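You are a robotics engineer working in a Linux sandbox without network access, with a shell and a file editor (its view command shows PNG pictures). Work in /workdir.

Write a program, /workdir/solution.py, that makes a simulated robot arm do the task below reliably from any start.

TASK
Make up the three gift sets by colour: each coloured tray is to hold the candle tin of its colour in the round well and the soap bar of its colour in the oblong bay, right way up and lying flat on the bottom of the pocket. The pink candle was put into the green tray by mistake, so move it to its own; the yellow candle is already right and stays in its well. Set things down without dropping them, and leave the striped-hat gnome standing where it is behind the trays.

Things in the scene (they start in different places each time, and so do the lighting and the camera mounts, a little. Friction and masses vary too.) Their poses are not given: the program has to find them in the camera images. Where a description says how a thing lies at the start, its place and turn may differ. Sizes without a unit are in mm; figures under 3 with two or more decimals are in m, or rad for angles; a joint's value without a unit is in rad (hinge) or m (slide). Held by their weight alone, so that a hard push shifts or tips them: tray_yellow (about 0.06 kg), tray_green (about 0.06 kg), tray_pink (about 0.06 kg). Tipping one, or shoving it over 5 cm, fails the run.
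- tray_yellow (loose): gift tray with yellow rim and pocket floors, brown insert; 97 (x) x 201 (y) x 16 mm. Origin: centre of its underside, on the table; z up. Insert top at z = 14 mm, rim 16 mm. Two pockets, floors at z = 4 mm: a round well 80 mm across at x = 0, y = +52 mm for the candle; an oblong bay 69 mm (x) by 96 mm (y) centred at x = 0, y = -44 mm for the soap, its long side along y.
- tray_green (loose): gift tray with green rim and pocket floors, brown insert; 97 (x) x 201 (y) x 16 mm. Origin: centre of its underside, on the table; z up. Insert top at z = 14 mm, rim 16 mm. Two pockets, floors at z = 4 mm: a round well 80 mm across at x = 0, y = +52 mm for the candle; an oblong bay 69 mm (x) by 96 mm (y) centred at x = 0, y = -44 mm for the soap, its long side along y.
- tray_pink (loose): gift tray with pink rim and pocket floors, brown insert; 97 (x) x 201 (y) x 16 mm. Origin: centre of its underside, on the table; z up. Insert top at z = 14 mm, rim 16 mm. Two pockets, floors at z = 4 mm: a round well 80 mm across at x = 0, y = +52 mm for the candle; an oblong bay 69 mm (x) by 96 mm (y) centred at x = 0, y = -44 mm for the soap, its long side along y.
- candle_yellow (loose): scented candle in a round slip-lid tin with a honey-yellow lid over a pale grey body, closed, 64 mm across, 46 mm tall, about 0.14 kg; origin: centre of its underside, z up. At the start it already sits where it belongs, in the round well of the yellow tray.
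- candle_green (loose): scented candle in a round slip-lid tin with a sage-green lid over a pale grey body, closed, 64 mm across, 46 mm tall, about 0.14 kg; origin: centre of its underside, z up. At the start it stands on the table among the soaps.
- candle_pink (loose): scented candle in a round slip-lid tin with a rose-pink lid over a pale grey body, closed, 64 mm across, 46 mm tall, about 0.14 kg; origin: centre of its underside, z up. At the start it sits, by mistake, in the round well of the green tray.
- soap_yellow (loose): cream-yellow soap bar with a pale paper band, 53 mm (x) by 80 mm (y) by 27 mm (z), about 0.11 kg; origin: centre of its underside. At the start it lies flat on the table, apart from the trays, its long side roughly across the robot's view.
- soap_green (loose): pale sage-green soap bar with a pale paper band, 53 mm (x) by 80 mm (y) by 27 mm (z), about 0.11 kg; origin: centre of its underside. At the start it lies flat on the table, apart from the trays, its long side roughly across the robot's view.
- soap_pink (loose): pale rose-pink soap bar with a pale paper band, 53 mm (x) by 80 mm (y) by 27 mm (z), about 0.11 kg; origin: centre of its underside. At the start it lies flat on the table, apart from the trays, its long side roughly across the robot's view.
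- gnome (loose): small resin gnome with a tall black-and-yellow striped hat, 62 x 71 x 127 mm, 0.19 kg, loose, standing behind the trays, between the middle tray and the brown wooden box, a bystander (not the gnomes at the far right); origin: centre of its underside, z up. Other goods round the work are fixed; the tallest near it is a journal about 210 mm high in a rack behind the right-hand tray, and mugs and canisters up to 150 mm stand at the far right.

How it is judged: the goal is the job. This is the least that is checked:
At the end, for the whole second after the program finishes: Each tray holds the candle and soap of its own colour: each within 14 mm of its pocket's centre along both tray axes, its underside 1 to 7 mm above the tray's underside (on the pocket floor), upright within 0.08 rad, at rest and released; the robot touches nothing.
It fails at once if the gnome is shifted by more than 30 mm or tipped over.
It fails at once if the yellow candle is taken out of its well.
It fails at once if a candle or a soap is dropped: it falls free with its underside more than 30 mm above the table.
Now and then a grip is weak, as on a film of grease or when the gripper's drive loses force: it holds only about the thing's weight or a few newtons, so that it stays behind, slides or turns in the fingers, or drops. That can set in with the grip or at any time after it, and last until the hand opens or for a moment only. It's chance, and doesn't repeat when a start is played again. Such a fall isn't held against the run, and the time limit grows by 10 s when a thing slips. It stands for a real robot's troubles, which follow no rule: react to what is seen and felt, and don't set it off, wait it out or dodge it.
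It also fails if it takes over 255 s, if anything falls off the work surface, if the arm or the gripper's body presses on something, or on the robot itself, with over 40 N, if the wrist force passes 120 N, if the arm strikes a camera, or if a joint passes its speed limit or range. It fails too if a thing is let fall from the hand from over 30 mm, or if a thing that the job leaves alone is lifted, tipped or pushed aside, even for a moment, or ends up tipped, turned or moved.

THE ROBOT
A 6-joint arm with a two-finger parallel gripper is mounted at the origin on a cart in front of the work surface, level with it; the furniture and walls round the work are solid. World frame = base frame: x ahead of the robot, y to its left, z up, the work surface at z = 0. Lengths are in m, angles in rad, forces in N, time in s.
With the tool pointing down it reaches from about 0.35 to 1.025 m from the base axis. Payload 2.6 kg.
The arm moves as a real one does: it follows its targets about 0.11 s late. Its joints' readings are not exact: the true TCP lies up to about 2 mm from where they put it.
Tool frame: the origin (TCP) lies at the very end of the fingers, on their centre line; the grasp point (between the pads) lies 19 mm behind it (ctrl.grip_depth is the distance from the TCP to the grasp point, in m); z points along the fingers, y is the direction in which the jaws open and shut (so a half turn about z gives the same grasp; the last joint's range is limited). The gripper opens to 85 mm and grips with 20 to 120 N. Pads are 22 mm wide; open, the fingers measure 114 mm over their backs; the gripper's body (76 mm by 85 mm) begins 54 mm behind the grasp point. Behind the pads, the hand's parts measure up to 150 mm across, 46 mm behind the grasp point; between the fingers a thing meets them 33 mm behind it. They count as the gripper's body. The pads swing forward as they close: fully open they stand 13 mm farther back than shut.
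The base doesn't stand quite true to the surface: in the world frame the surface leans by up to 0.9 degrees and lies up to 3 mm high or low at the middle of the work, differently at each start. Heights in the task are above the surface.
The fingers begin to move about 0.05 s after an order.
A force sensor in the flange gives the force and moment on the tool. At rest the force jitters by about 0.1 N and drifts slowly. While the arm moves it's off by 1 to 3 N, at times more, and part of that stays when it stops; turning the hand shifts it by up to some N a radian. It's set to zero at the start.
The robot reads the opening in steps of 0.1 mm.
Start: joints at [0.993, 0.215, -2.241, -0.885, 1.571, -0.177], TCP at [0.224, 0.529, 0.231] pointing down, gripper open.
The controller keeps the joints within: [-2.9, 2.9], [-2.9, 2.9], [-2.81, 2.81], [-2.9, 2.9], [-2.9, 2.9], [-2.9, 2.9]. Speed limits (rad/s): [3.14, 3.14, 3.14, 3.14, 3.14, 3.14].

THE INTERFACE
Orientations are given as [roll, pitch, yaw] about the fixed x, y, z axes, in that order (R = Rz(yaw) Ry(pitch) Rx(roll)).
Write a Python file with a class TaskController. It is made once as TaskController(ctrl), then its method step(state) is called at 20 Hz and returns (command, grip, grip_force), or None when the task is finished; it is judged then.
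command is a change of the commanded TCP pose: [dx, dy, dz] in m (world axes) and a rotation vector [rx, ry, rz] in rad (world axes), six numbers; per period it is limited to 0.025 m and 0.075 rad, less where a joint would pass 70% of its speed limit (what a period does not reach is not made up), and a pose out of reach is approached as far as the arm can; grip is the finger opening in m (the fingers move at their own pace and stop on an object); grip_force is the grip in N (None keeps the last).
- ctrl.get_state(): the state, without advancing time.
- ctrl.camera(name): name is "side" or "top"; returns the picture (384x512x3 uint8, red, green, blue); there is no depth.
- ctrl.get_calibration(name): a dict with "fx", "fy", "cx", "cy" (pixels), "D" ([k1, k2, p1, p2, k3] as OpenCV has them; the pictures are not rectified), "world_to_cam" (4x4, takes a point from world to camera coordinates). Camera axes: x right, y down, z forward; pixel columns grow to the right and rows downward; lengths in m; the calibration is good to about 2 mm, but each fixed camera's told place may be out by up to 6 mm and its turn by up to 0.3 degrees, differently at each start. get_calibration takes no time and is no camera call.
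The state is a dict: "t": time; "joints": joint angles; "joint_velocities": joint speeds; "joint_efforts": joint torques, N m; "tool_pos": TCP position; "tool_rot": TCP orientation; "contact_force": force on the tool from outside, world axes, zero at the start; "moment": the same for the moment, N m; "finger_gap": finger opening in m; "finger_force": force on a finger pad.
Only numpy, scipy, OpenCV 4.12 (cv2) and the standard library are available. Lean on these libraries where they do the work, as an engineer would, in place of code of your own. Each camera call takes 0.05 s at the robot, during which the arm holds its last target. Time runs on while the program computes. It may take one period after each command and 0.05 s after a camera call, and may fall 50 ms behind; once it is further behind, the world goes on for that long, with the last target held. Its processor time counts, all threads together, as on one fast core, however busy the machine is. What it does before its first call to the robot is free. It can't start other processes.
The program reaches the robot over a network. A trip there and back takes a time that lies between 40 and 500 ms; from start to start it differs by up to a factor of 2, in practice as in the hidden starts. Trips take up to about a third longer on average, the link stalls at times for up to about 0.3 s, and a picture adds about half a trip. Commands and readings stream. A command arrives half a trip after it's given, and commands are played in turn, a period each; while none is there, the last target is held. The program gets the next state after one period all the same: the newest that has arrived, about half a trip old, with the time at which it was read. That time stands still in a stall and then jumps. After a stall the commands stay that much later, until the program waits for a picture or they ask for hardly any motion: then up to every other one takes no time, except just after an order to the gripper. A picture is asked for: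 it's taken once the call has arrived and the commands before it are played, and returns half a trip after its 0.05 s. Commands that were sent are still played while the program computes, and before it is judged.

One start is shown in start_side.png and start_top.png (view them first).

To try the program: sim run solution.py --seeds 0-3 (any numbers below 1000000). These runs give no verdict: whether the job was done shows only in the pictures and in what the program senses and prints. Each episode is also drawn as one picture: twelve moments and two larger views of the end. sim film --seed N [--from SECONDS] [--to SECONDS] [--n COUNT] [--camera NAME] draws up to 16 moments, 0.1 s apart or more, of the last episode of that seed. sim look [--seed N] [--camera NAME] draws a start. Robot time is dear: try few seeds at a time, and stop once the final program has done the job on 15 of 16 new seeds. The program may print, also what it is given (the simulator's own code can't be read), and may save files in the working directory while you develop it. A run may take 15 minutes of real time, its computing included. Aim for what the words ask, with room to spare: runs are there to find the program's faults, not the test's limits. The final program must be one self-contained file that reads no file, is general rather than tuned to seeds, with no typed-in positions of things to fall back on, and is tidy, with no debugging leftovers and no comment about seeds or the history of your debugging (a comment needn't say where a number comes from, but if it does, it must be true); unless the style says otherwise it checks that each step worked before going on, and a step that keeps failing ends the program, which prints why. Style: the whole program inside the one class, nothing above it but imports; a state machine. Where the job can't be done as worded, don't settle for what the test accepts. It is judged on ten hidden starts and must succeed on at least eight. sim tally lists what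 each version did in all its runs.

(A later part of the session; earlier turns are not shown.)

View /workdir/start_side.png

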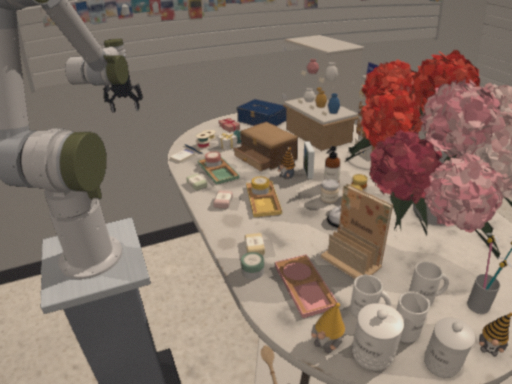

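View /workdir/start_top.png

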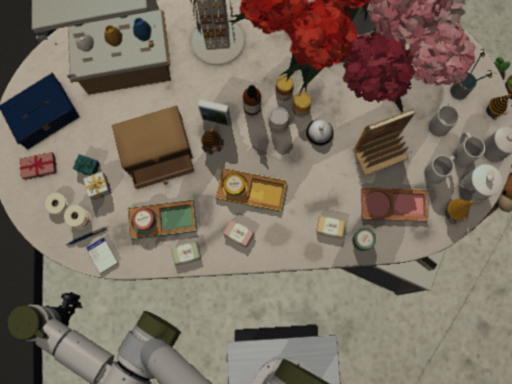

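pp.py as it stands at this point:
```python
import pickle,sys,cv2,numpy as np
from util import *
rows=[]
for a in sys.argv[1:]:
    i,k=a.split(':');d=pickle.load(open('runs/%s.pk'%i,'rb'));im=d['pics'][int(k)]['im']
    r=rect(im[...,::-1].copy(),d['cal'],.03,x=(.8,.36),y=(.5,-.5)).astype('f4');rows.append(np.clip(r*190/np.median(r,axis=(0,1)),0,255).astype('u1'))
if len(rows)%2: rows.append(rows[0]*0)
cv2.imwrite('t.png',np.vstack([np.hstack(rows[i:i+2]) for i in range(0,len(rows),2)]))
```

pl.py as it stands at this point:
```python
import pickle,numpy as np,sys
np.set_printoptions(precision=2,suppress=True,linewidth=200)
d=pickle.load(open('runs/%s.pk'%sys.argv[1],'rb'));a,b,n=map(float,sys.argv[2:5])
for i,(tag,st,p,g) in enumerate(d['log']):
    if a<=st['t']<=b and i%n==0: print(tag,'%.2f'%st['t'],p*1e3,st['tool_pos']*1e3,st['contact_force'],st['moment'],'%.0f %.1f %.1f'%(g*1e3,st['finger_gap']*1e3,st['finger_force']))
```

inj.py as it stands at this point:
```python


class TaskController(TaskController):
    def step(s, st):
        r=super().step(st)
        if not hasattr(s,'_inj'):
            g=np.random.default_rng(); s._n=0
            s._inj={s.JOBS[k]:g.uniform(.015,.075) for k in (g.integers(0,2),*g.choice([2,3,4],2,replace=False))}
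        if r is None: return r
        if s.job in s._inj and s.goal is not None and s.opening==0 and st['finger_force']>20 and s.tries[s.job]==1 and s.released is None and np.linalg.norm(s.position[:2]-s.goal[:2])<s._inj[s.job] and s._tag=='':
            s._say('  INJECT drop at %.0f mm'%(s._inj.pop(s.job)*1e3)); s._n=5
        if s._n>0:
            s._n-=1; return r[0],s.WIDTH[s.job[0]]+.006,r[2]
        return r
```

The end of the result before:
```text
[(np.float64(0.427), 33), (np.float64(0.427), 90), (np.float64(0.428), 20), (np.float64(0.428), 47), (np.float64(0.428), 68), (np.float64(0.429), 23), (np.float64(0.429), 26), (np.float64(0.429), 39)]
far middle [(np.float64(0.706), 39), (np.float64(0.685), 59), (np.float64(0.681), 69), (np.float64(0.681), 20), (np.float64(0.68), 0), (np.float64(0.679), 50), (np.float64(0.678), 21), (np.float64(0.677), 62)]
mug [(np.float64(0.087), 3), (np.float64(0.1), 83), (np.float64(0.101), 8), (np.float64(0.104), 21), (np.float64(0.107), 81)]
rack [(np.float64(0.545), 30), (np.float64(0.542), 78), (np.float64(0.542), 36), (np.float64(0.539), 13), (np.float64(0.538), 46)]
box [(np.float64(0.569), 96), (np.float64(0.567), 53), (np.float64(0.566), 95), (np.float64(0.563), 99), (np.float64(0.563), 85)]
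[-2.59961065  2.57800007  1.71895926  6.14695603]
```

```bash
cd /workdir; sed -i 's/g.uniform(.015,.075) for k in (g.integers(0,2),\*g.choice(\[2,3,4\],2,replace=False))/g.uniform(.025,.05) for k in (g.integers(0,2),g.integers(2,5))/' inj.py; cat solution.py wrap.py inj.py > drop_test.py; sim run drop_test.py --seeds 3,15,30,39; sim tally
```

```text
seed 3: ran (213.52 s, 7.67 s of it while the program computed)
  peaks (forces smoothed over 0.04 s; joint_speed as a share of its limit): {'wrist_N': 13.17, 'joint_speed': 0.52}
  printed:
    [ 12.5 s]   touch 13.8 above lowest, z=3.8
    [ 19.5 s]   touch 13.9 above lowest, z=3.8
    [ 27.6 s]   touch 10.3 above lowest, z=0.2
    [ 36.3 s]   close True gap 61.6 f 44
    [ 43.8 s]   close True gap 62.3 f 43
    [ 49.4 s]   look 1.14s None off [273.5, 241.9, 628.4, 213.2, 138.8] traymove [2.1, 0.9, 0.4]
    [ 49.4 s]   seen-released [ 0.9 -7.7  0. ] err [ 0.9 -7.7  0.   0.1] plane [-1.2  9.9  4.7]
    [ 49.4 s] moving the pink candle, try 1
    [ 57.7 s]   close True gap 62.3 f 44
    [ 60.5 s]   INJECT drop at 49 mm
    [ 61.5 s] the pink candle slipped
    [ 65.2 s]   look 1.01s None off [41.5, 242.0, 628.5, 213.0, 138.8] traymove [0.0, 0.1, 0.1]
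    [ 65.2 s] moving the pink candle, try 2
    [ 72.6 s]   touch 17.7 above lowest, z=59.9
    [ 79.7 s]   close True gap 62.3 f 44
    [ 83.4 s] the pink candle slipped
    [ 87.4 s]   look 0.85s None off [35.6, 242.0, 628.5, 213.0, 138.8] traymove [0.0, 0.0, 0.0]
    [ 87.4 s] moving the pink candle, try 3
    [ 94.7 s]   touch 17.5 above lowest, z=59.5
    [101.8 s]   close True gap 62.0 f 44
    [110.0 s]   touch 3.8 above lowest, z=26.7
    [114.1 s]   look 0.90s None off [0.7, 242.0, 628.6, 213.0, 138.9] traymove [0.0, 0.0, 0.1]
    [114.1 s]   seen-released [ 0.5 -0.4 -0. ] err [ 1.1 -7.7 -0.5  0.1] plane [-1.2  9.9  4.7]
    [114.1 s] moving the green candle, try 1
    [122.4 s]   close True gap 61.6 f 44
    [131.0 s]   touch 5.0 above lowest, z=27.7
    [135.7 s]   look 0.90s None off [0.6, 0.2, 628.5, 213.2, 138.9] traymove [0.0, 0.1, 0.0]
    [135.7 s]   seen-released [-0.1  0.1 10. ] err [ 1.  -7.7 -0.5  0.1] plane [-1.2  9.9  4.7]
    [135.7 s] moving the yellow soap, try 1
    [142.8 s]   close True gap 51.4 f 46
    [154.3 s]   touch 4.9 above lowest, z=12.5
    [159.9 s]   look 0.90s None off [0.6, 0.2, 1.2, 213.1, 139.0] traymove [0.1, 0.0, 0.0]
    [159.9 s]   seen-released [-0.9 -0.8  0.6] err [ 1.  -7.6 -0.8  0. ] plane [-1.2  9.9  4.7]
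    [159.9 s] moving the green soap, try 1
    [167.8 s]   close True gap 51.4 f 45
    [170.9 s]   INJECT drop at 44 mm
    [171.9 s] the green soap slipped
    [176.5 s]   look 1.88s None off [0.6, 0.1, 1.2, 6.4, 139.0] traymove [0.0, 0.2, 0.0]
    [176.5 s] moving the green soap, try 2
    [185.7 s]   touch 7.9 above lowest, z=30.4
    [185.7 s] the green soap is felt to lie flat in its pocket
    [190.1 s]   look 1.79s None off [0.6, 0.2, 1.2, 6.5, 138.9] traymove [0.0, 0.0, 0.0]
    [190.1 s] moving the pink soap, try 1
    [197.9 s]   close True gap 51.4 f 45
    [206.3 s]   touch 4.5 above lowest, z=15.8
    [210.8 s]   look 0.98s None off [0.6, 0.1, 1.2, 6.5, 0.5] traymove [0.0, 0.0, 0.1]
    [210.8 s]   seen-released [-0.1  0.3  0.4] err [ 1.  -7.6 -0.8  0. ] plane [-1.2  9.9  4.7]
    [210.8 s] all three gift sets are made up
    log 217725446
seed 15: ran (79.03 s, 1.63 s of it while the program computed)
  peaks (forces smoothed over 0.04 s; joint_speed as a share of its limit): {'wrist_N': 15.32, 'joint_speed': 0.39}
  printed:
    [ 12.7 s]   touch 16.5 above lowest, z=6.5
    [ 21.4 s]   touch 11.2 above lowest, z=2.3
    [ 29.2 s]   touch 13.2 above lowest, z=-1.3
    [ 39.1 s]   close True gap 62.0 f 44
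    [ 47.8 s]   close True gap 61.2 f 44
    [ 53.1 s]   look 0.96s None off [684.2, 190.3, 207.2, 221.0, 307.7] traymove [1.1, 0.5, 2.1]
    [ 53.1 s]   seen-released [-1.2  3.1  0. ] err [-1.2  3.1 -0.   0.1] plane [-1.2  0.8 11.4]
    [ 53.1 s] moving the pink candle, try 1
    [ 61.9 s]   close True gap 62.1 f 44
    [ 67.0 s]   INJECT drop at 40 mm
    [ 68.2 s] the pink candle slipped
    [ 73.5 s]   look 0.09s ('candle', 'pink') off [684.2, 190.3, 207.2, 221.0, 307.7] traymove [0.0, 0.0, 0.0]
    [ 73.5 s]   look 0.11s ('candle', 'pink') off [684.2, 190.3, 207.2, 221.0, 307.7] traymove [0.0, 0.0, 0.0]
    [ 73.5 s]   look 0.07s ('candle', 'pink') off [684.2, 190.3, 207.2, 221.0, 307.7] traymove [0.0, 0.0, 0.0]
    [ 73.5 s] stopping in state inspect: cannot see the pink candle lying right way up
    log 217725398
seed 30: stopped at 255.01 s: out of time (255.01 s, 6.4 s of it while the program computed)
  peaks (forces smoothed over 0.04 s; joint_speed as a share of its limit): {'wrist_N': 30.1, 'joint_speed': 0.53}
  printed:
    [ 14.5 s]   touch 12.0 above lowest, z=2.0
    [ 21.5 s]   touch 16.8 above lowest, z=5.9
    [ 29.7 s]   touch 12.7 above lowest, z=6.7
    [ 39.7 s]   close True gap 62.0 f 44
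    [ 48.4 s]   close True gap 62.0 f 44
    [ 54.0 s]   look 1.07s None off [290.0, 150.5, 572.1, 238.1, 527.8] traymove [1.1, 0.2, 0.1]
    [ 54.0 s]   seen-released [-6.4 -3.3  0. ] err [-6.3 -3.2  0.1  0. ] plane [ 0.4  8.2 -7.1]
    [ 54.0 s] moving the pink candle, try 1
    [ 64.2 s]   close True gap 62.1 f 44
    [ 67.2 s]   INJECT drop at 44 mm
    [ 68.4 s] the pink candle slipped
    [ 73.7 s]   look 0.99s None off [36.3, 150.7, 572.1, 238.0, 527.3] traymove [0.0, 0.4, 0.5]
    [ 73.7 s] moving the pink candle, try 2
    [ 82.4 s]   touch 19.6 above lowest, z=63.4
    [ 91.0 s]   close True gap 62.3 f 44
    [ 99.2 s]   touch 7.5 above lowest, z=32.3
    [ 99.2 s] the pink candle touched 4 mm early
    [100.3 s]   touch 7.5 above lowest, z=32.2
    [106.0 s]   look 0.96s None off [2.6, 150.8, 572.1, 238.1, 527.8] traymove [0.0, 0.0, 0.2]
    [106.0 s]   seen-released [-2.1  1.8 -0. ] err [-6.3 -3.2  0.1  0. ] plane [ 0.4  8.2 -7.1]
    [106.0 s] moving the pink candle, try 3
    [116.5 s]   touch 7.8 above lowest, z=51.8
    [116.5 s] the pink candle is felt to lie flat in its pocket
    [121.4 s]   look 0.56s None off [1.8, 150.8, 572.0, 238.0, 527.7] traymove [0.0, 0.0, 0.0]
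    [121.4 s] moving the green candle, try 1
    [130.9 s]   close True gap 62.0 f 44
    [140.9 s]   touch 4.6 above lowest, z=28.3
    [146.1 s]   look 0.61s None off [1.8, 0.8, 572.1, 238.1, 527.7] traymove [0.0, 0.5, 0.0]
    [146.1 s]   seen-released [-0.  -0.4 -0. ] err [-6.3 -3.2  0.   0. ] plane [ 0.4  8.2 -7.1]
    [146.1 s] moving the yellow soap, try 1
    [158.4 s]   close True gap 51.4 f 45
    [169.6 s]   touch 4.5 above lowest, z=14.0
    [174.1 s]   look 0.94s None off [1.8, 0.9, 1.9, 238.1, 527.8] traymove [0.6, 0.0, 0.0]
    [174.1 s]   seen-released [ 0.5 -2.6  0.2] err [-6.3 -3.3 -0.4 -0.1] plane [ 0.4  8.2 -7.1]
    [174.1 s] moving the green soap, try 1
    [183.2 s]   close True gap 51.6 f 43
    [192.2 s]   touch 4.6 above lowest, z=17.5
    [197.5 s]   look 0.82s None off [1.8, 0.7, 1.9, 1.9, 527.7] traymove [0.0, 0.2, 0.0]
    [197.5 s]   seen-released [-0.4 -1.9 -0.7] err [-6.3 -3.3 -0.5 -0.2] plane [ 0.4  8.2 -7.1]
    [197.5 s] moving the pink soap, try 1
    [205.8 s]   close True gap 51.4 f 46
    [210.9 s]   INJECT drop at 37 mm
    [212.2 s] the pink soap slipped
    [217.8 s]   look 2.10s None off [2.1, 0.7, 2.0, 1.8, 27.2] traymove [0.0, 0.0, 0.3]
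    [217.8 s] moving the pink soap, try 2
    [228.4 s]   touch 17.5 above lowest, z=43.1
    [235.4 s]   close False gap 42.5 f 38
seed 39: ran (97.96 s, 2.33 s of it while the program computed)
  peaks (forces smoothed over 0.04 s; joint_speed as a share of its limit): {'wrist_N': 25.04, 'joint_speed': 0.43}
  printed:
    [ 11.2 s]   touch 18.7 above lowest, z=8.7
    [ 18.3 s]   touch 14.4 above lowest, z=7.2
    [ 26.6 s]   touch 10.1 above lowest, z=1.3
    [ 35.7 s]   close True gap 62.3 f 44
    [ 43.4 s]   close True gap 61.7 f 41
    [ 48.3 s]   look 0.88s None off [620.1, 511.0, 269.2, 343.7, 182.3] traymove [1.0, 1.6, 1.2]
    [ 48.3 s]   seen-released [ 0.3 -5.6  0. ] err [ 0.3 -5.5  0.1 -0.1] plane [ 2.2  9.  11.5]
    [ 48.3 s] moving the pink candle, try 1
    [ 57.2 s]   close True gap 62.0 f 44
    [ 68.1 s]   touch 4.6 above lowest, z=33.2
    [ 72.3 s]   look 0.69s None off [3.1, 511.2, 269.2, 343.8, 182.0] traymove [0.0, 0.2, 0.1]
    [ 72.3 s]   seen-released [ 2.8  0.7 -0. ] err [ 1.4 -5.9 -1.2  1.2] plane [ 2.2  9.  11.5]
    [ 72.3 s] moving the green candle, try 1
    [ 80.2 s]   close True gap 61.9 f 45
    [ 84.5 s]   INJECT drop at 50 mm
    [ 88.0 s] the green candle slipped
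    [ 93.1 s]   look 0.10s ('candle', 'green') off [3.1, 511.2, 269.2, 343.8, 182.0] traymove [0.0, 0.0, 0.0]
    [ 93.1 s]   look 0.09s ('candle', 'green') off [3.1, 511.2, 269.2, 343.8, 182.0] traymove [0.0, 0.0, 0.0]
    [ 93.1 s]   look 0.09s ('candle', 'green') off [3.1, 511.2, 269.2, 343.8, 182.0] traymove [0.0, 0.0, 0.0]
    [ 93.1 s] stopping in state inspect: cannot see the green candle lying right way up
    log 217725566
seed 3 drawn, picture: /workdir/pics/film_14_3.png
seed 15 drawn, picture: /workdir/pics/film_14_15.png
seed 30 drawn, picture: /workdir/pics/film_14_30.png
seed 39 drawn, picture: /workdir/pics/film_14_39.png
4 run
version 1, probe.py: 1 runs, on seeds 0; peak wrist force 0 N, highest fall 0 mm, largest shift of a thing to be left alone 0 mm
version 2, probe2.py: 1 runs, on seeds 0; peak wrist force 22 N, highest fall 0 mm, largest shift of a thing to be left alone 0 mm
version 3, dbg.py: 1 runs, on seeds 24; peak wrist force 18 N, highest fall 0 mm, largest shift of a thing to be left alone 0 mm
version 4, dbg.py: 4 runs, on seeds 88-91; peak wrist force 14 N, highest fall 0 mm, largest shift of a thing to be left alone 0 mm
version 5, drop_test.py: 3 runs, on seeds 95-97; peak wrist force 30 N, highest fall 39 mm, largest shift of a thing to be left alone 0 mm
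version 6, drop_test.py: 4 runs, on seeds 3,15,30,39; peak wrist force 30 N, highest fall 30 mm, largest shift of a thing to be left alone 0 mm
The program as it stands hasn't run.
```

```bash
cd /workdir; ls -t runs | head -5; python3 - <<'E'
import pickle,glob
for f in sorted(glob.glob('runs/*'))[-4:]:
    d=pickle.load(open(f,'rb'));print(f,len(d['pics']),d['log'][-1][1]['t'])
E
F=$(ls runs | tail -4 | grep -v -e 217725446 -e 217725398 -e 217725566 | sed 's/.pk//'); python3 pp.py 217725398:2 217725566:3 $F:-1 $F:2; python3 pl.py $F 233 256 5; python3 pl.py 217725566 84.4 88.5 3;python3 pl.py 217725446 79 84 3; sim film --seed 30 --from 228 --to 255 --n 12
```

View /workdir/t.png

```text
217725325.pk
217725446.pk
217725566.pk
217725398.pk
217138950.pk
runs/217725325.pk 9 253.6583
runs/217725398.pk 5 77.1583
runs/217725446.pk 10 210.7917
runs/217725566.pk 6 96.2833
creep 233.04 [ 526.37 -348.53   32.3 ] [ 526.31 -348.22   36.83] [-0.93 -1.52 -0.34] [-0.02  0.01  0.04] 85 84.9 0.0
creep 233.28 [ 526.37 -348.53   31.1 ] [ 526.42 -348.34   35.59] [-1.3  -1.38 -0.72] [-0.02 -0.01  0.02] 85 84.9 0.0
creep 233.54 [ 526.37 -348.53   28.21] [ 526.39 -348.21   32.33] [-1.04 -1.23 -0.85] [-0.03 -0.02  0.02] 85 84.9 0.0
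creep 233.78 [ 526.37 -348.53   27.5 ] [ 526.43 -348.17   32.04] [-1.47 -1.33 -0.87] [-0.02 -0.02  0.03] 85 84.9 0.0
creep 234.03 [ 526.37 -348.53   26.84] [ 526.62 -348.34   31.08] [-0.96 -1.74 -0.75] [-0.02 -0.02  0.04] 85 84.9 0.0
creep 234.29 [ 526.37 -348.53   26.84] [ 526.44 -348.17   27.88] [-1.46 -1.35 -1.43] [-0.01 -0.03  0.03] 85 84.9 0.0
close 234.55 [ 526.37 -348.53   26.84] [ 526.49 -348.23   27.37] [-1.46 -1.68 -0.98] [-0.01 -0.04  0.04] 0 84.9 0.0
close 234.79 [ 526.37 -348.53   26.84] [ 526.3  -348.07   26.6 ] [-1.43 -1.43 -1.49] [-0.01 -0.04  0.03] 0 84.9 0.0
close 235.03 [ 526.37 -348.53   26.84] [ 526.52 -348.2    26.7 ] [-1.79 -1.   -1.35] [-0.01 -0.06  0.02] 0 81.6 0.0
close 235.28 [ 526.37 -348.53   26.84] [ 528.58 -350.88   30.55] [-8.58  2.96 22.25] [0.56 1.08 0.  ] 0 46.1 32.1
 235.53 [ 526.37 -348.53   26.84] [ 530.2  -352.38   32.1 ] [-8.6   1.08 28.47] [0.48 1.08 0.08] 85 42.5 37.3
 235.80 [ 526.37 -348.53   26.84] [ 530.2  -352.39   32.11] [-8.36  0.72 28.62] [0.47 1.08 0.09] 85 42.5 37.3
 236.05 [ 526.37 -348.53   26.84] [ 530.33 -352.04   31.47] [ 0.7  -4.48 14.57] [-0.56 -0.77 -0.03] 85 47.3 7.3
 236.28 [ 526.37 -348.53   26.84] [ 529.03 -350.77   29.53] [-0.58 -1.82 -0.2 ] [-0.06 -0.04  0.03] 85 79.0 0.0
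creep 236.54 [ 526.37 -348.53   26.84] [ 528.68 -350.13   28.83] [-1.13 -1.17 -1.15] [ 0.01 -0.01  0.05] 85 84.9 0.0
creep 236.79 [ 526.37 -348.53   26.84] [ 528.76 -350.37   29.06] [-0.82 -1.3  -0.93] [-0.01 -0.01  0.04] 85 84.9 0.0
creep 237.02 [ 526.37 -348.53   26.84] [ 528.69 -350.2    28.89] [-1.01 -0.81 -1.31] [-0.01 -0.01  0.02] 85 84.9 0.0
creep 237.28 [ 526.37 -348.53   26.84] [ 528.75 -350.33   29.02] [-0.94 -1.04 -1.03] [-0.01 -0.02  0.02] 85 84.9 0.0
creep 237.53 [ 526.37 -348.53   26.84] [ 528.73 -350.27   28.96] [-0.87 -0.92 -0.85] [-0.01 -0.01  0.04] 85 84.9 0.0
creep 237.78 [ 526.37 -348.53   26.84] [ 528.75 -350.31   29.  ] [-1.06 -0.96 -0.78] [-0.02 -0.01  0.02] 85 84.9 0.0
creep 238.03 [ 526.37 -348.53   26.84] [ 528.73 -350.28   28.98] [-1.24 -1.   -0.75] [-0.01 -0.01  0.02] 85 84.9 0.0
creep 238.30 [ 526.37 -348.53   26.84] [ 528.74 -350.29   28.99] [-0.87 -0.79 -0.7 ] [-0.01 -0.01  0.02] 85 84.9 0.0
creep 238.72 [ 526.37 -348.53   26.84] [ 528.74 -350.29   28.99] [-0.95 -1.19 -1.  ] [-0.02 -0.02  0.03] 85 84.9 0.0
creep 238.95 [ 526.37 -348.53   26.84] [ 528.74 -350.29   28.98] [-1.04 -1.18 -0.54] [-0.01 -0.01  0.02] 85 84.9 0.0
creep 239.22 [ 526.37 -348.53   26.84] [ 528.74 -350.29   28.99] [-1.08 -1.21 -1.01] [-0.02 -0.01  0.03] 85 84.9 0.0
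creep 239.39 [ 526.37 -348.53   26.84] [ 528.74 -350.28   28.99] [-1.22 -1.27 -0.82] [-0.01 -0.01  0.03] 85 84.9 0.0
creep 239.72 [ 526.37 -348.53   26.84] [ 528.73 -350.29   28.99] [-1.29 -1.09 -0.82] [-0.02 -0.01  0.03] 85 84.9 0.0
creep 239.93 [ 526.37 -348.53   26.84] [ 528.74 -350.29   28.99] [-0.95 -1.   -0.92] [-0.01 -0.01  0.03] 85 84.9 0.0
creep 240.22 [ 526.37 -348.53   26.84] [ 528.73 -350.29   28.98] [-1.21 -1.15 -1.06] [-0.01 -0.01  0.02] 85 84.9 0.0
creep 240.43 [ 526.37 -348.53   26.84] [ 528.73 -350.3    28.99] [-0.95 -1.18 -0.87] [-0.01 -0.01  0.03] 85 84.9 0.0
creep 240.72 [ 526.37 -348.53   26.84] [ 528.74 -350.28   28.98] [-1.18 -0.81 -0.87] [-0.02 -0.01  0.02] 85 84.9 0.0
creep 240.97 [ 526.37 -348.53   26.84] [ 528.74 -350.3    28.99] [-0.91 -1.13 -0.99] [-0.01 -0.01  0.02] 85 84.9 0.0
creep 241.17 [ 526.37 -348.53   26.84] [ 528.74 -350.28   28.99] [-1.13 -0.91 -0.93] [-0.02 -0.01  0.02] 85 84.9 0.0
creep 241.46 [ 526.37 -348.53   26.84] [ 528.73 -350.3    28.98] [-1.12 -1.03 -0.96] [-0.01 -0.01  0.02] 85 84.9 0.0
creep 241.72 [ 526.37 -348.53   26.84] [ 528.74 -350.29   28.99] [-1.08 -1.26 -0.73] [-0.02 -0.01  0.02] 85 84.9 0.0
creep 241.94 [ 526.37 -348.53   26.84] [ 528.73 -350.29   28.98] [-0.97 -1.23 -0.93] [-0.02 -0.01  0.02] 85 84.9 0.0
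creep 242.19 [ 526.37 -348.53   26.84] [ 528.74 -350.28   28.99] [-0.94 -1.01 -0.84] [-0.01 -0.    0.03] 85 84.9 0.0
creep 242.47 [ 526.37 -348.53   26.84] [ 528.73 -350.29   28.99] [-0.96 -1.11 -0.62] [-0.01 -0.01  0.03] 85 84.9 0.0
creep 242.72 [ 526.37 -348.53   26.84] [ 528.74 -350.29   28.99] [-1.19 -1.25 -0.76] [-0.01 -0.01  0.03] 85 84.9 0.0
creep 242.95 [ 526.37 -348.53   26.84] [ 528.74 -350.29   28.98] [-0.93 -1.17 -0.75] [-0.01 -0.01  0.03] 85 84.9 0.0
creep 243.16 [ 526.37 -348.53   26.84] [ 528.73 -350.29   28.98] [-1.13 -1.28 -1.04] [-0.01 -0.01  0.02] 85 84.9 0.0
creep 243.46 [ 526.37 -348.53   26.84] [ 528.74 -350.29   28.99] [-0.86 -1.1  -0.72] [-0.02 -0.    0.03] 85 84.9 0.0
creep 243.70 [ 526.37 -348.53   26.84] [ 528.74 -350.28   28.98] [-0.94 -0.96 -0.94] [-0.02 -0.01  0.03] 85 84.9 0.0
creep 243.97 [ 526.37 -348.53   26.84] [ 528.74 -350.28   28.98] [-0.86 -1.1  -0.58] [-0.02 -0.    0.03] 85 84.9 0.0
creep 244.18 [ 526.37 -348.53   26.84] [ 528.74 -350.29   28.98] [-0.99 -1.24 -1.06] [-0.01 -0.    0.03] 85 84.9 0.0
creep 244.45 [ 526.37 -348.53   26.84] [ 528.73 -350.29   28.98] [-0.81 -1.08 -0.78] [-0.01 -0.01  0.02] 85 84.9 0.0
creep 244.72 [ 526.37 -348.53   26.84] [ 528.73 -350.29   28.98] [-0.91 -1.11 -0.6 ] [-0.02 -0.01  0.02] 85 84.9 0.0
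creep 244.96 [ 526.37 -348.53   26.84] [ 528.74 -350.3    29.  ] [-0.84 -1.18 -0.88] [-0.02 -0.01  0.02] 85 84.9 0.0
creep 245.20 [ 526.37 -348.53   26.84] [ 528.74 -350.3    28.99] [-1.04 -1.24 -0.62] [-0.02 -0.    0.03] 85 84.9 0.0
creep 245.47 [ 526.37 -348.53   26.84] [ 528.74 -350.3    28.99] [-1.08 -1.22 -0.93] [-0.01  0.    0.03] 85 84.9 0.0
creep 245.71 [ 526.37 -348.53   26.84] [ 528.73 -350.29   28.99] [-1.24 -1.21 -0.86] [-0.02 -0.01  0.03] 85 84.9 0.0
creep 245.97 [ 526.37 -348.53   26.84] [ 528.73 -350.3    28.99] [-0.84 -1.01 -0.71] [-0.02 -0.    0.02] 85 84.9 0.0
creep 246.22 [ 526.37 -348.53   26.84] [ 528.74 -350.29   28.99] [-0.95 -1.02 -0.5 ] [-0.01 -0.01  0.03] 85 84.9 0.0
creep 246.46 [ 526.37 -348.53   26.84] [ 528.73 -350.29   28.99] [-1.01 -1.25 -0.71] [-0.01  0.    0.02] 85 84.9 0.0
creep 246.71 [ 526.37 -348.53   26.84] [ 528.73 -350.29   28.98] [-0.7  -1.1  -0.89] [-0.02  0.    0.02] 85 84.9 0.0
creep 246.94 [ 526.37 -348.53   26.84] [ 528.74 -350.29   28.99] [-1.15 -1.05 -0.82] [-0.02 -0.    0.02] 85 84.9 0.0
creep 247.22 [ 526.37 -348.53   26.84] [ 528.73 -350.29   28.98] [-1.04 -0.91 -0.92] [-0.02 -0.01  0.02] 85 84.9 0.0
creep 247.46 [ 526.37 -348.53   26.84] [ 528.74 -350.3    29.  ] [-0.79 -1.   -0.6 ] [-0.01 -0.    0.02] 85 84.9 0.0
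creep 247.72 [ 526.37 -348.53   26.84] [ 528.74 -350.29   28.98] [-0.69 -1.27 -0.8 ] [-0.02 -0.    0.02] 85 84.9 0.0
creep 247.93 [ 526.37 -348.53   26.84] [ 528.74 -350.29   28.99] [-0.9  -1.04 -0.49] [-0.02 -0.    0.02] 85 84.9 0.0
creep 248.22 [ 526.37 -348.53   26.84] [ 528.74 -350.29   28.99] [-0.68 -1.17 -0.97] [-0.01 -0.    0.02] 85 84.9 0.0
creep 248.46 [ 526.37 -348.53   26.84] [ 528.74 -350.29   28.99] [-0.9  -1.04 -0.51] [-0.02 -0.    0.02] 85 84.9 0.0
creep 248.72 [ 526.37 -348.53   26.84] [ 528.73 -350.3    28.99] [-0.92 -1.21 -0.57] [-0.02  0.    0.02] 85 84.9 0.0
creep 248.94 [ 526.37 -348.53   26.84] [ 528.74 -350.3    28.99] [-0.95 -0.89 -0.85] [-0.02 -0.    0.02] 85 84.9 0.0
creep 249.22 [ 526.37 -348.53   26.84] [ 528.74 -350.29   28.98] [-1.13 -0.9  -0.72] [-0.02  0.    0.02] 85 84.9 0.0
creep 249.47 [ 526.37 -348.53   26.84] [ 528.74 -350.29   28.98] [-0.8  -1.06 -0.89] [-0.03 -0.    0.02] 85 84.9 0.0
creep 249.68 [ 526.37 -348.53   26.84] [ 528.74 -350.29   28.99] [-1.04 -0.86 -0.81] [-0.02  0.    0.02] 85 84.9 0.0
creep 249.95 [ 526.37 -348.53   26.84] [ 528.74 -350.29   28.99] [-1.12 -0.94 -0.46] [-0.02  0.    0.02] 85 84.9 0.0
creep 250.21 [ 526.37 -348.53   26.84] [ 528.73 -350.29   28.98] [-0.73 -1.13 -0.67] [-0.01  0.    0.02] 85 84.9 0.0
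creep 250.47 [ 526.37 -348.53   26.84] [ 528.74 -350.29   28.99] [-0.89 -0.98 -0.66] [-0.03 -0.    0.01] 85 84.9 0.0
creep 250.68 [ 526.37 -348.53   26.84] [ 528.74 -350.29   28.99] [-1.   -1.19 -0.7 ] [-0.01 -0.    0.02] 85 84.9 0.0
creep 250.97 [ 526.37 -348.53   26.84] [ 528.74 -350.29   28.99] [-0.81 -1.02 -0.81] [-0.02 -0.01  0.02] 85 84.9 0.0
creep 251.18 [ 526.37 -348.53   26.84] [ 528.73 -350.28   28.98] [-0.86 -1.05 -0.63] [-0.02  0.01  0.02] 85 84.9 0.0
creep 251.47 [ 526.37 -348.53   26.84] [ 528.74 -350.29   28.99] [-0.97 -1.1  -0.67] [-0.02  0.    0.02] 85 84.9 0.0
creep 251.70 [ 526.37 -348.53   26.84] [ 528.74 -350.29   28.99] [-1.1  -0.74 -0.68] [-0.02 -0.    0.01] 85 84.9 0.0
creep 251.92 [ 526.37 -348.53   26.84] [ 528.74 -350.3    28.99] [-1.01 -0.78 -0.65] [-0.02 -0.    0.02] 85 84.9 0.0
creep 252.22 [ 526.37 -348.53   26.84] [ 528.74 -350.28   28.98] [-1.25 -0.98 -0.73] [-0.02 -0.    0.02] 85 84.9 0.0
creep 252.47 [ 526.37 -348.53   26.84] [ 528.74 -350.29   28.99] [-1.06 -0.87 -0.68] [-0.02 -0.    0.02] 85 84.9 0.0
creep 252.72 [ 526.37 -348.53   26.84] [ 528.73 -350.29   28.98] [-1.05 -1.16 -0.84] [-0.02 -0.    0.02] 85 84.9 0.0
creep 252.95 [ 526.37 -348.53   26.84] [ 528.73 -350.29   28.98] [-1.1  -1.15 -0.74] [-0.02 -0.01  0.02] 85 84.9 0.0
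creep 253.22 [ 526.37 -348.53   26.84] [ 528.74 -350.3    29.  ] [-1.23 -0.77 -0.52] [-0.02 -0.    0.02] 85 84.9 0.0
creep 253.47 [ 526.37 -348.53   26.84] [ 528.74 -350.29   28.99] [-0.8  -0.78 -0.7 ] [-0.02 -0.    0.02] 85 84.9 0.0
 84.48 [ 503.13 -244.35   68.25] [ 503.17 -128.75   72.59] [-0.91  1.13 -1.43] [ 0.01 -0.01  0.01] 0 61.9 43.9
 84.63 [ 503.13 -271.65   67.94] [ 503.07 -158.51   72.24] [-0.34 -0.8  -1.58] [-0.06 -0.    0.01] 0 61.9 43.9
 84.77 [ 503.13 -285.26   67.78] [ 502.88 -183.66   71.82] [-0.56  0.22 -1.86] [-0.02 -0.    0.02] 0 61.9 43.9
 84.92 [ 503.13 -286.89   67.76] [ 502.8  -215.18   71.42] [-1.16  1.22 -2.  ] [-0.01  0.   -0.  ] 0 61.9 43.9
 85.08 [ 503.13 -286.89   67.76] [ 503.16 -245.37   71.36] [-0.81  0.11 -0.05] [-0.01 -0.    0.02] 0 69.9 0.0
 85.22 [ 503.13 -286.89   67.76] [ 503.09 -272.24   69.53] [-0.69  0.48 -1.01] [-0.08 -0.02  0.  ] 0 69.5 0.0
 85.38 [ 503.13 -286.89   67.76] [ 503.04 -285.5    68.37] [-0.09  0.08  1.9 ] [-0.14 -0.22 -0.01] 0 47.0 1.7
 85.53 [ 503.13 -286.89   67.76] [ 505.42 -289.04   71.13] [-1.26 -2.41 18.09] [-0.73 -0.03  0.01] 0 24.6 19.5
 85.67 [ 503.13 -286.89   67.76] [ 507.21 -290.94   73.02] [ 1.2  -4.98 22.13] [-1.23 -0.39 -0.03] 0 4.3 11.5
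 85.83 [ 503.13 -286.89   67.76] [ 506.86 -291.21   72.88] [ 0.05 -6.07 23.12] [-1.42 -0.11 -0.01] 0 -0.0 11.6
 85.97 [ 503.13 -286.89   67.76] [ 506.81 -291.23   72.87] [ 0.08 -6.06 23.35] [-1.42 -0.11 -0.01] 0 -0.0 11.6
 86.10 [ 503.13 -286.89   67.76] [ 506.81 -291.25   72.87] [-0.21 -6.17 23.53] [-1.42 -0.1  -0.01] 0 -0.0 11.6
 86.24 [ 503.13 -286.89   67.76] [ 506.81 -291.25   72.87] [-0.04 -6.43 23.25] [-1.42 -0.11 -0.01] 0 -0.0 11.6
 86.42 [ 503.13 -286.89   67.76] [ 506.8  -291.24   72.86] [-0.03 -6.14 23.65] [-1.42 -0.11 -0.01] 0 -0.0 11.6
 86.58 [ 503.13 -286.89   67.76] [ 506.81 -291.25   72.88] [-0.2  -6.03 23.31] [-1.42 -0.11 -0.01] 0 -0.0 11.6
 86.72 [ 503.13 -286.89   67.76] [ 506.8  -291.26   72.87] [-0.22 -6.19 23.69] [-1.42 -0.1  -0.01] 0 -0.0 11.6
 86.87 [ 503.13 -286.89   67.76] [ 506.8  -291.26   72.87] [ 0.12 -6.32 23.36] [-1.42 -0.11 -0.01] 0 -0.0 11.6
 87.03 [ 503.13 -286.89   67.76] [ 506.8  -291.26   72.87] [-0.29 -6.19 23.43] [-1.41 -0.1  -0.01] 0 -0.0 11.6
 87.18 [ 503.13 -286.89   67.76] [ 506.8  -291.26   72.87] [ 0.01 -6.29 23.47] [-1.42 -0.11 -0.01] 0 -0.0 11.6
 87.33 [ 503.13 -286.89   67.76] [ 506.8  -291.25   72.87] [-0.42 -5.96 23.43] [-1.42 -0.11 -0.01] 0 -0.0 11.6
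 87.47 [ 503.13 -286.89   67.76] [ 506.8  -291.26   72.87] [-0.4  -6.25 23.45] [-1.41 -0.1  -0.01] 0 -0.0 11.6
 87.63 [ 503.13 -286.89   67.76] [ 506.81 -291.26   72.87] [ 0.02 -6.25 23.48] [-1.41 -0.1  -0.01] 0 -0.0 11.6
 87.78 [ 503.13 -286.89   67.76] [ 506.81 -291.26   72.88] [-0.23 -6.06 23.67] [-1.42 -0.11 -0.  ] 0 -0.0 11.6
 87.93 [ 503.13 -286.89   67.76] [ 506.81 -291.26   72.87] [-0.14 -6.39 23.53] [-1.42 -0.1  -0.01] 0 -0.0 11.6
 88.08 [ 503.13 -286.89   67.76] [ 506.81 -291.26   72.87] [-0.2  -6.23 23.48] [-1.42 -0.11 -0.01] 0 -0.0 11.6
 88.21 [ 503.13 -286.89   67.76] [ 506.81 -291.26   72.87] [-0.4 -6.1 23.5] [-1.42 -0.11 -0.01] 0 -0.0 11.6
 88.38 [ 503.13 -286.89   67.76] [ 506.79 -291.25   72.86] [-0.27 -6.33 23.59] [-1.42 -0.11 -0.01] 0 -0.0 11.6
close 79.04 [559.41 291.52  36.19] [559.31 291.75  36.11] [-1.75  0.25 -0.07] [-0.    0.02  0.02] 0 84.9 0.0
close 79.19 [559.41 291.52  36.19] [559.29 291.75  36.09] [-1.75  0.51 -0.37] [-0.    0.02  0.02] 0 84.9 0.0
close 79.32 [559.41 291.52  36.19] [559.27 291.72  36.05] [-1.82  0.42 -0.18] [-0.    0.02  0.02] 0 84.9 0.0
close 79.48 [559.41 291.52  36.19] [559.28 291.73  36.06] [-2.03  0.31  0.92] [-0.05  0.19  0.01] 0 64.6 0.5
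close 79.65 [559.41 291.52  36.19] [559.79 291.89  36.55] [-1.99  0.11  3.27] [-0.06  0.12  0.01] 0 62.3 44.4
 79.79 [559.41 291.52  36.62] [559.62 291.8   36.34] [-0.39  0.77  0.09] [ 0.01 -0.15  0.01] 0 63.4 9.3
 79.95 [559.41 291.52  41.5 ] [559.57 291.83  36.29] [-1.03  0.7  -0.83] [ 0.   -0.07  0.  ] 0 63.5 6.4
 80.10 [559.41 291.52  51.4 ] [559.59 291.83  36.3 ] [-0.61  0.55 -0.86] [ 0.01 -0.06  0.01] 0 63.5 6.4
 80.24 [559.41 291.52  57.58] [559.58 291.82  36.3 ] [-0.91  0.51 -0.71] [ 0.01 -0.06  0.01] 0 63.5 6.4
 80.40 [559.41 291.52  58.52] [559.39 291.61  36.24] [-0.72  1.12 -0.91] [ 0.06 -0.16  0.02] 0 63.5 6.7
 80.54 [559.41 291.52  58.52] [560.12 291.93  43.8 ] [-1.35  1.17 -0.78] [0.   0.09 0.01] 0 63.4 2.1
 80.70 [559.41 291.52  58.52] [561.97 292.54  56.65] [-0.54  0.78 -0.9 ] [ 0.   -0.12  0.01] 0 53.0 0.3
 80.84 [559.41 291.52  58.52] [560.65 292.03  59.28] [0.02 0.33 0.52] [ 0.03 -0.21  0.01] 0 31.0 0.5
 81.00 [559.41 291.52  58.52] [560.84 292.02  59.8 ] [0.21 0.73 2.92] [ 0.06 -0.36  0.01] 0 5.6 2.0
 81.12 [559.41 291.52  58.52] [560.36 291.88  59.5 ] [0.49 0.86 4.09] [ 0.08 -0.39  0.02] 0 0.0 2.7
 81.29 [559.41 291.52  58.52] [560.33 291.87  59.5 ] [0.88 0.76 4.56] [ 0.1  -0.43  0.02] 0 0.0 2.7
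 81.43 [559.41 291.52  58.52] [560.34 291.85  59.5 ] [0.77 0.71 4.22] [ 0.09 -0.43  0.02] 0 0.0 2.7
 81.60 [559.41 291.52  58.52] [560.33 291.86  59.5 ] [1.09 0.64 4.33] [ 0.1  -0.43  0.01] 0 0.0 2.7
 81.72 [559.41 291.52  58.52] [560.33 291.86  59.49] [0.71 0.9  4.41] [ 0.1  -0.43  0.02] 0 0.0 2.7
 81.88 [559.41 291.52  58.52] [560.34 291.86  59.5 ] [0.78 1.07 4.12] [ 0.1  -0.43  0.02] 0 0.0 2.7
 82.04 [559.41 291.52  58.52] [560.34 291.86  59.5 ] [0.93 1.04 4.37] [ 0.1  -0.44  0.02] 0 0.0 2.7
 82.18 [559.41 291.52  58.52] [560.33 291.87  59.5 ] [0.77 0.83 4.29] [ 0.1  -0.43  0.02] 0 0.0 2.7
 82.33 [559.41 291.52  58.52] [560.34 291.86  59.5 ] [0.56 0.63 4.26] [ 0.1  -0.43  0.02] 0 0.0 2.7
 82.49 [559.41 291.52  58.52] [560.33 291.86  59.5 ] [0.72 0.83 4.31] [ 0.09 -0.43  0.01] 0 0.0 2.7
 82.65 [559.41 291.52  58.52] [560.34 291.86  59.5 ] [0.76 0.85 4.37] [ 0.09 -0.42  0.02] 0 0.0 2.7
 82.80 [559.41 291.52  58.52] [560.32 291.86  59.5 ] [0.81 0.81 4.2 ] [ 0.09 -0.43  0.01] 0 0.0 2.7
 82.92 [559.41 291.52  58.52] [560.34 291.86  59.5 ] [0.83 0.48 4.22] [ 0.1  -0.43  0.02] 0 0.0 2.7
 83.08 [559.41 291.52  58.52] [560.34 291.86  59.5 ] [0.72 0.66 4.25] [ 0.09 -0.43  0.02] 0 0.0 2.7
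 83.17 [559.41 291.52  58.52] [560.33 291.86  59.5 ] [0.94 0.65 4.21] [ 0.09 -0.43  0.02] 0 0.0 2.7
 83.35 [559.41 291.52  58.52] [560.33 291.86  59.5 ] [0.49 0.63 4.31] [ 0.1  -0.43  0.01] 0 0.0 2.7
 83.53 [559.41 291.52  58.52] [560.34 291.86  59.49] [0.64 0.9  4.16] [ 0.1  -0.43  0.01] 0 0.0 2.7
 83.70 [559.41 291.52  58.52] [560.34 291.87  59.5 ] [0.79 0.87 4.5 ] [ 0.1  -0.43  0.01] 0 0.0 2.7
 83.84 [559.41 291.52  58.52] [560.34 291.86  59.5 ] [0.84 0.77 4.2 ] [ 0.1  -0.44  0.02] 0 0.0 2.7
 83.89 [559.41 291.52  58.66] [560.34 291.86  59.5 ] [0.91 0.6  4.2 ] [ 0.09 -0.43  0.01] 0 0.0 2.7
picture: /workdir/pics/part_2_30.png
```

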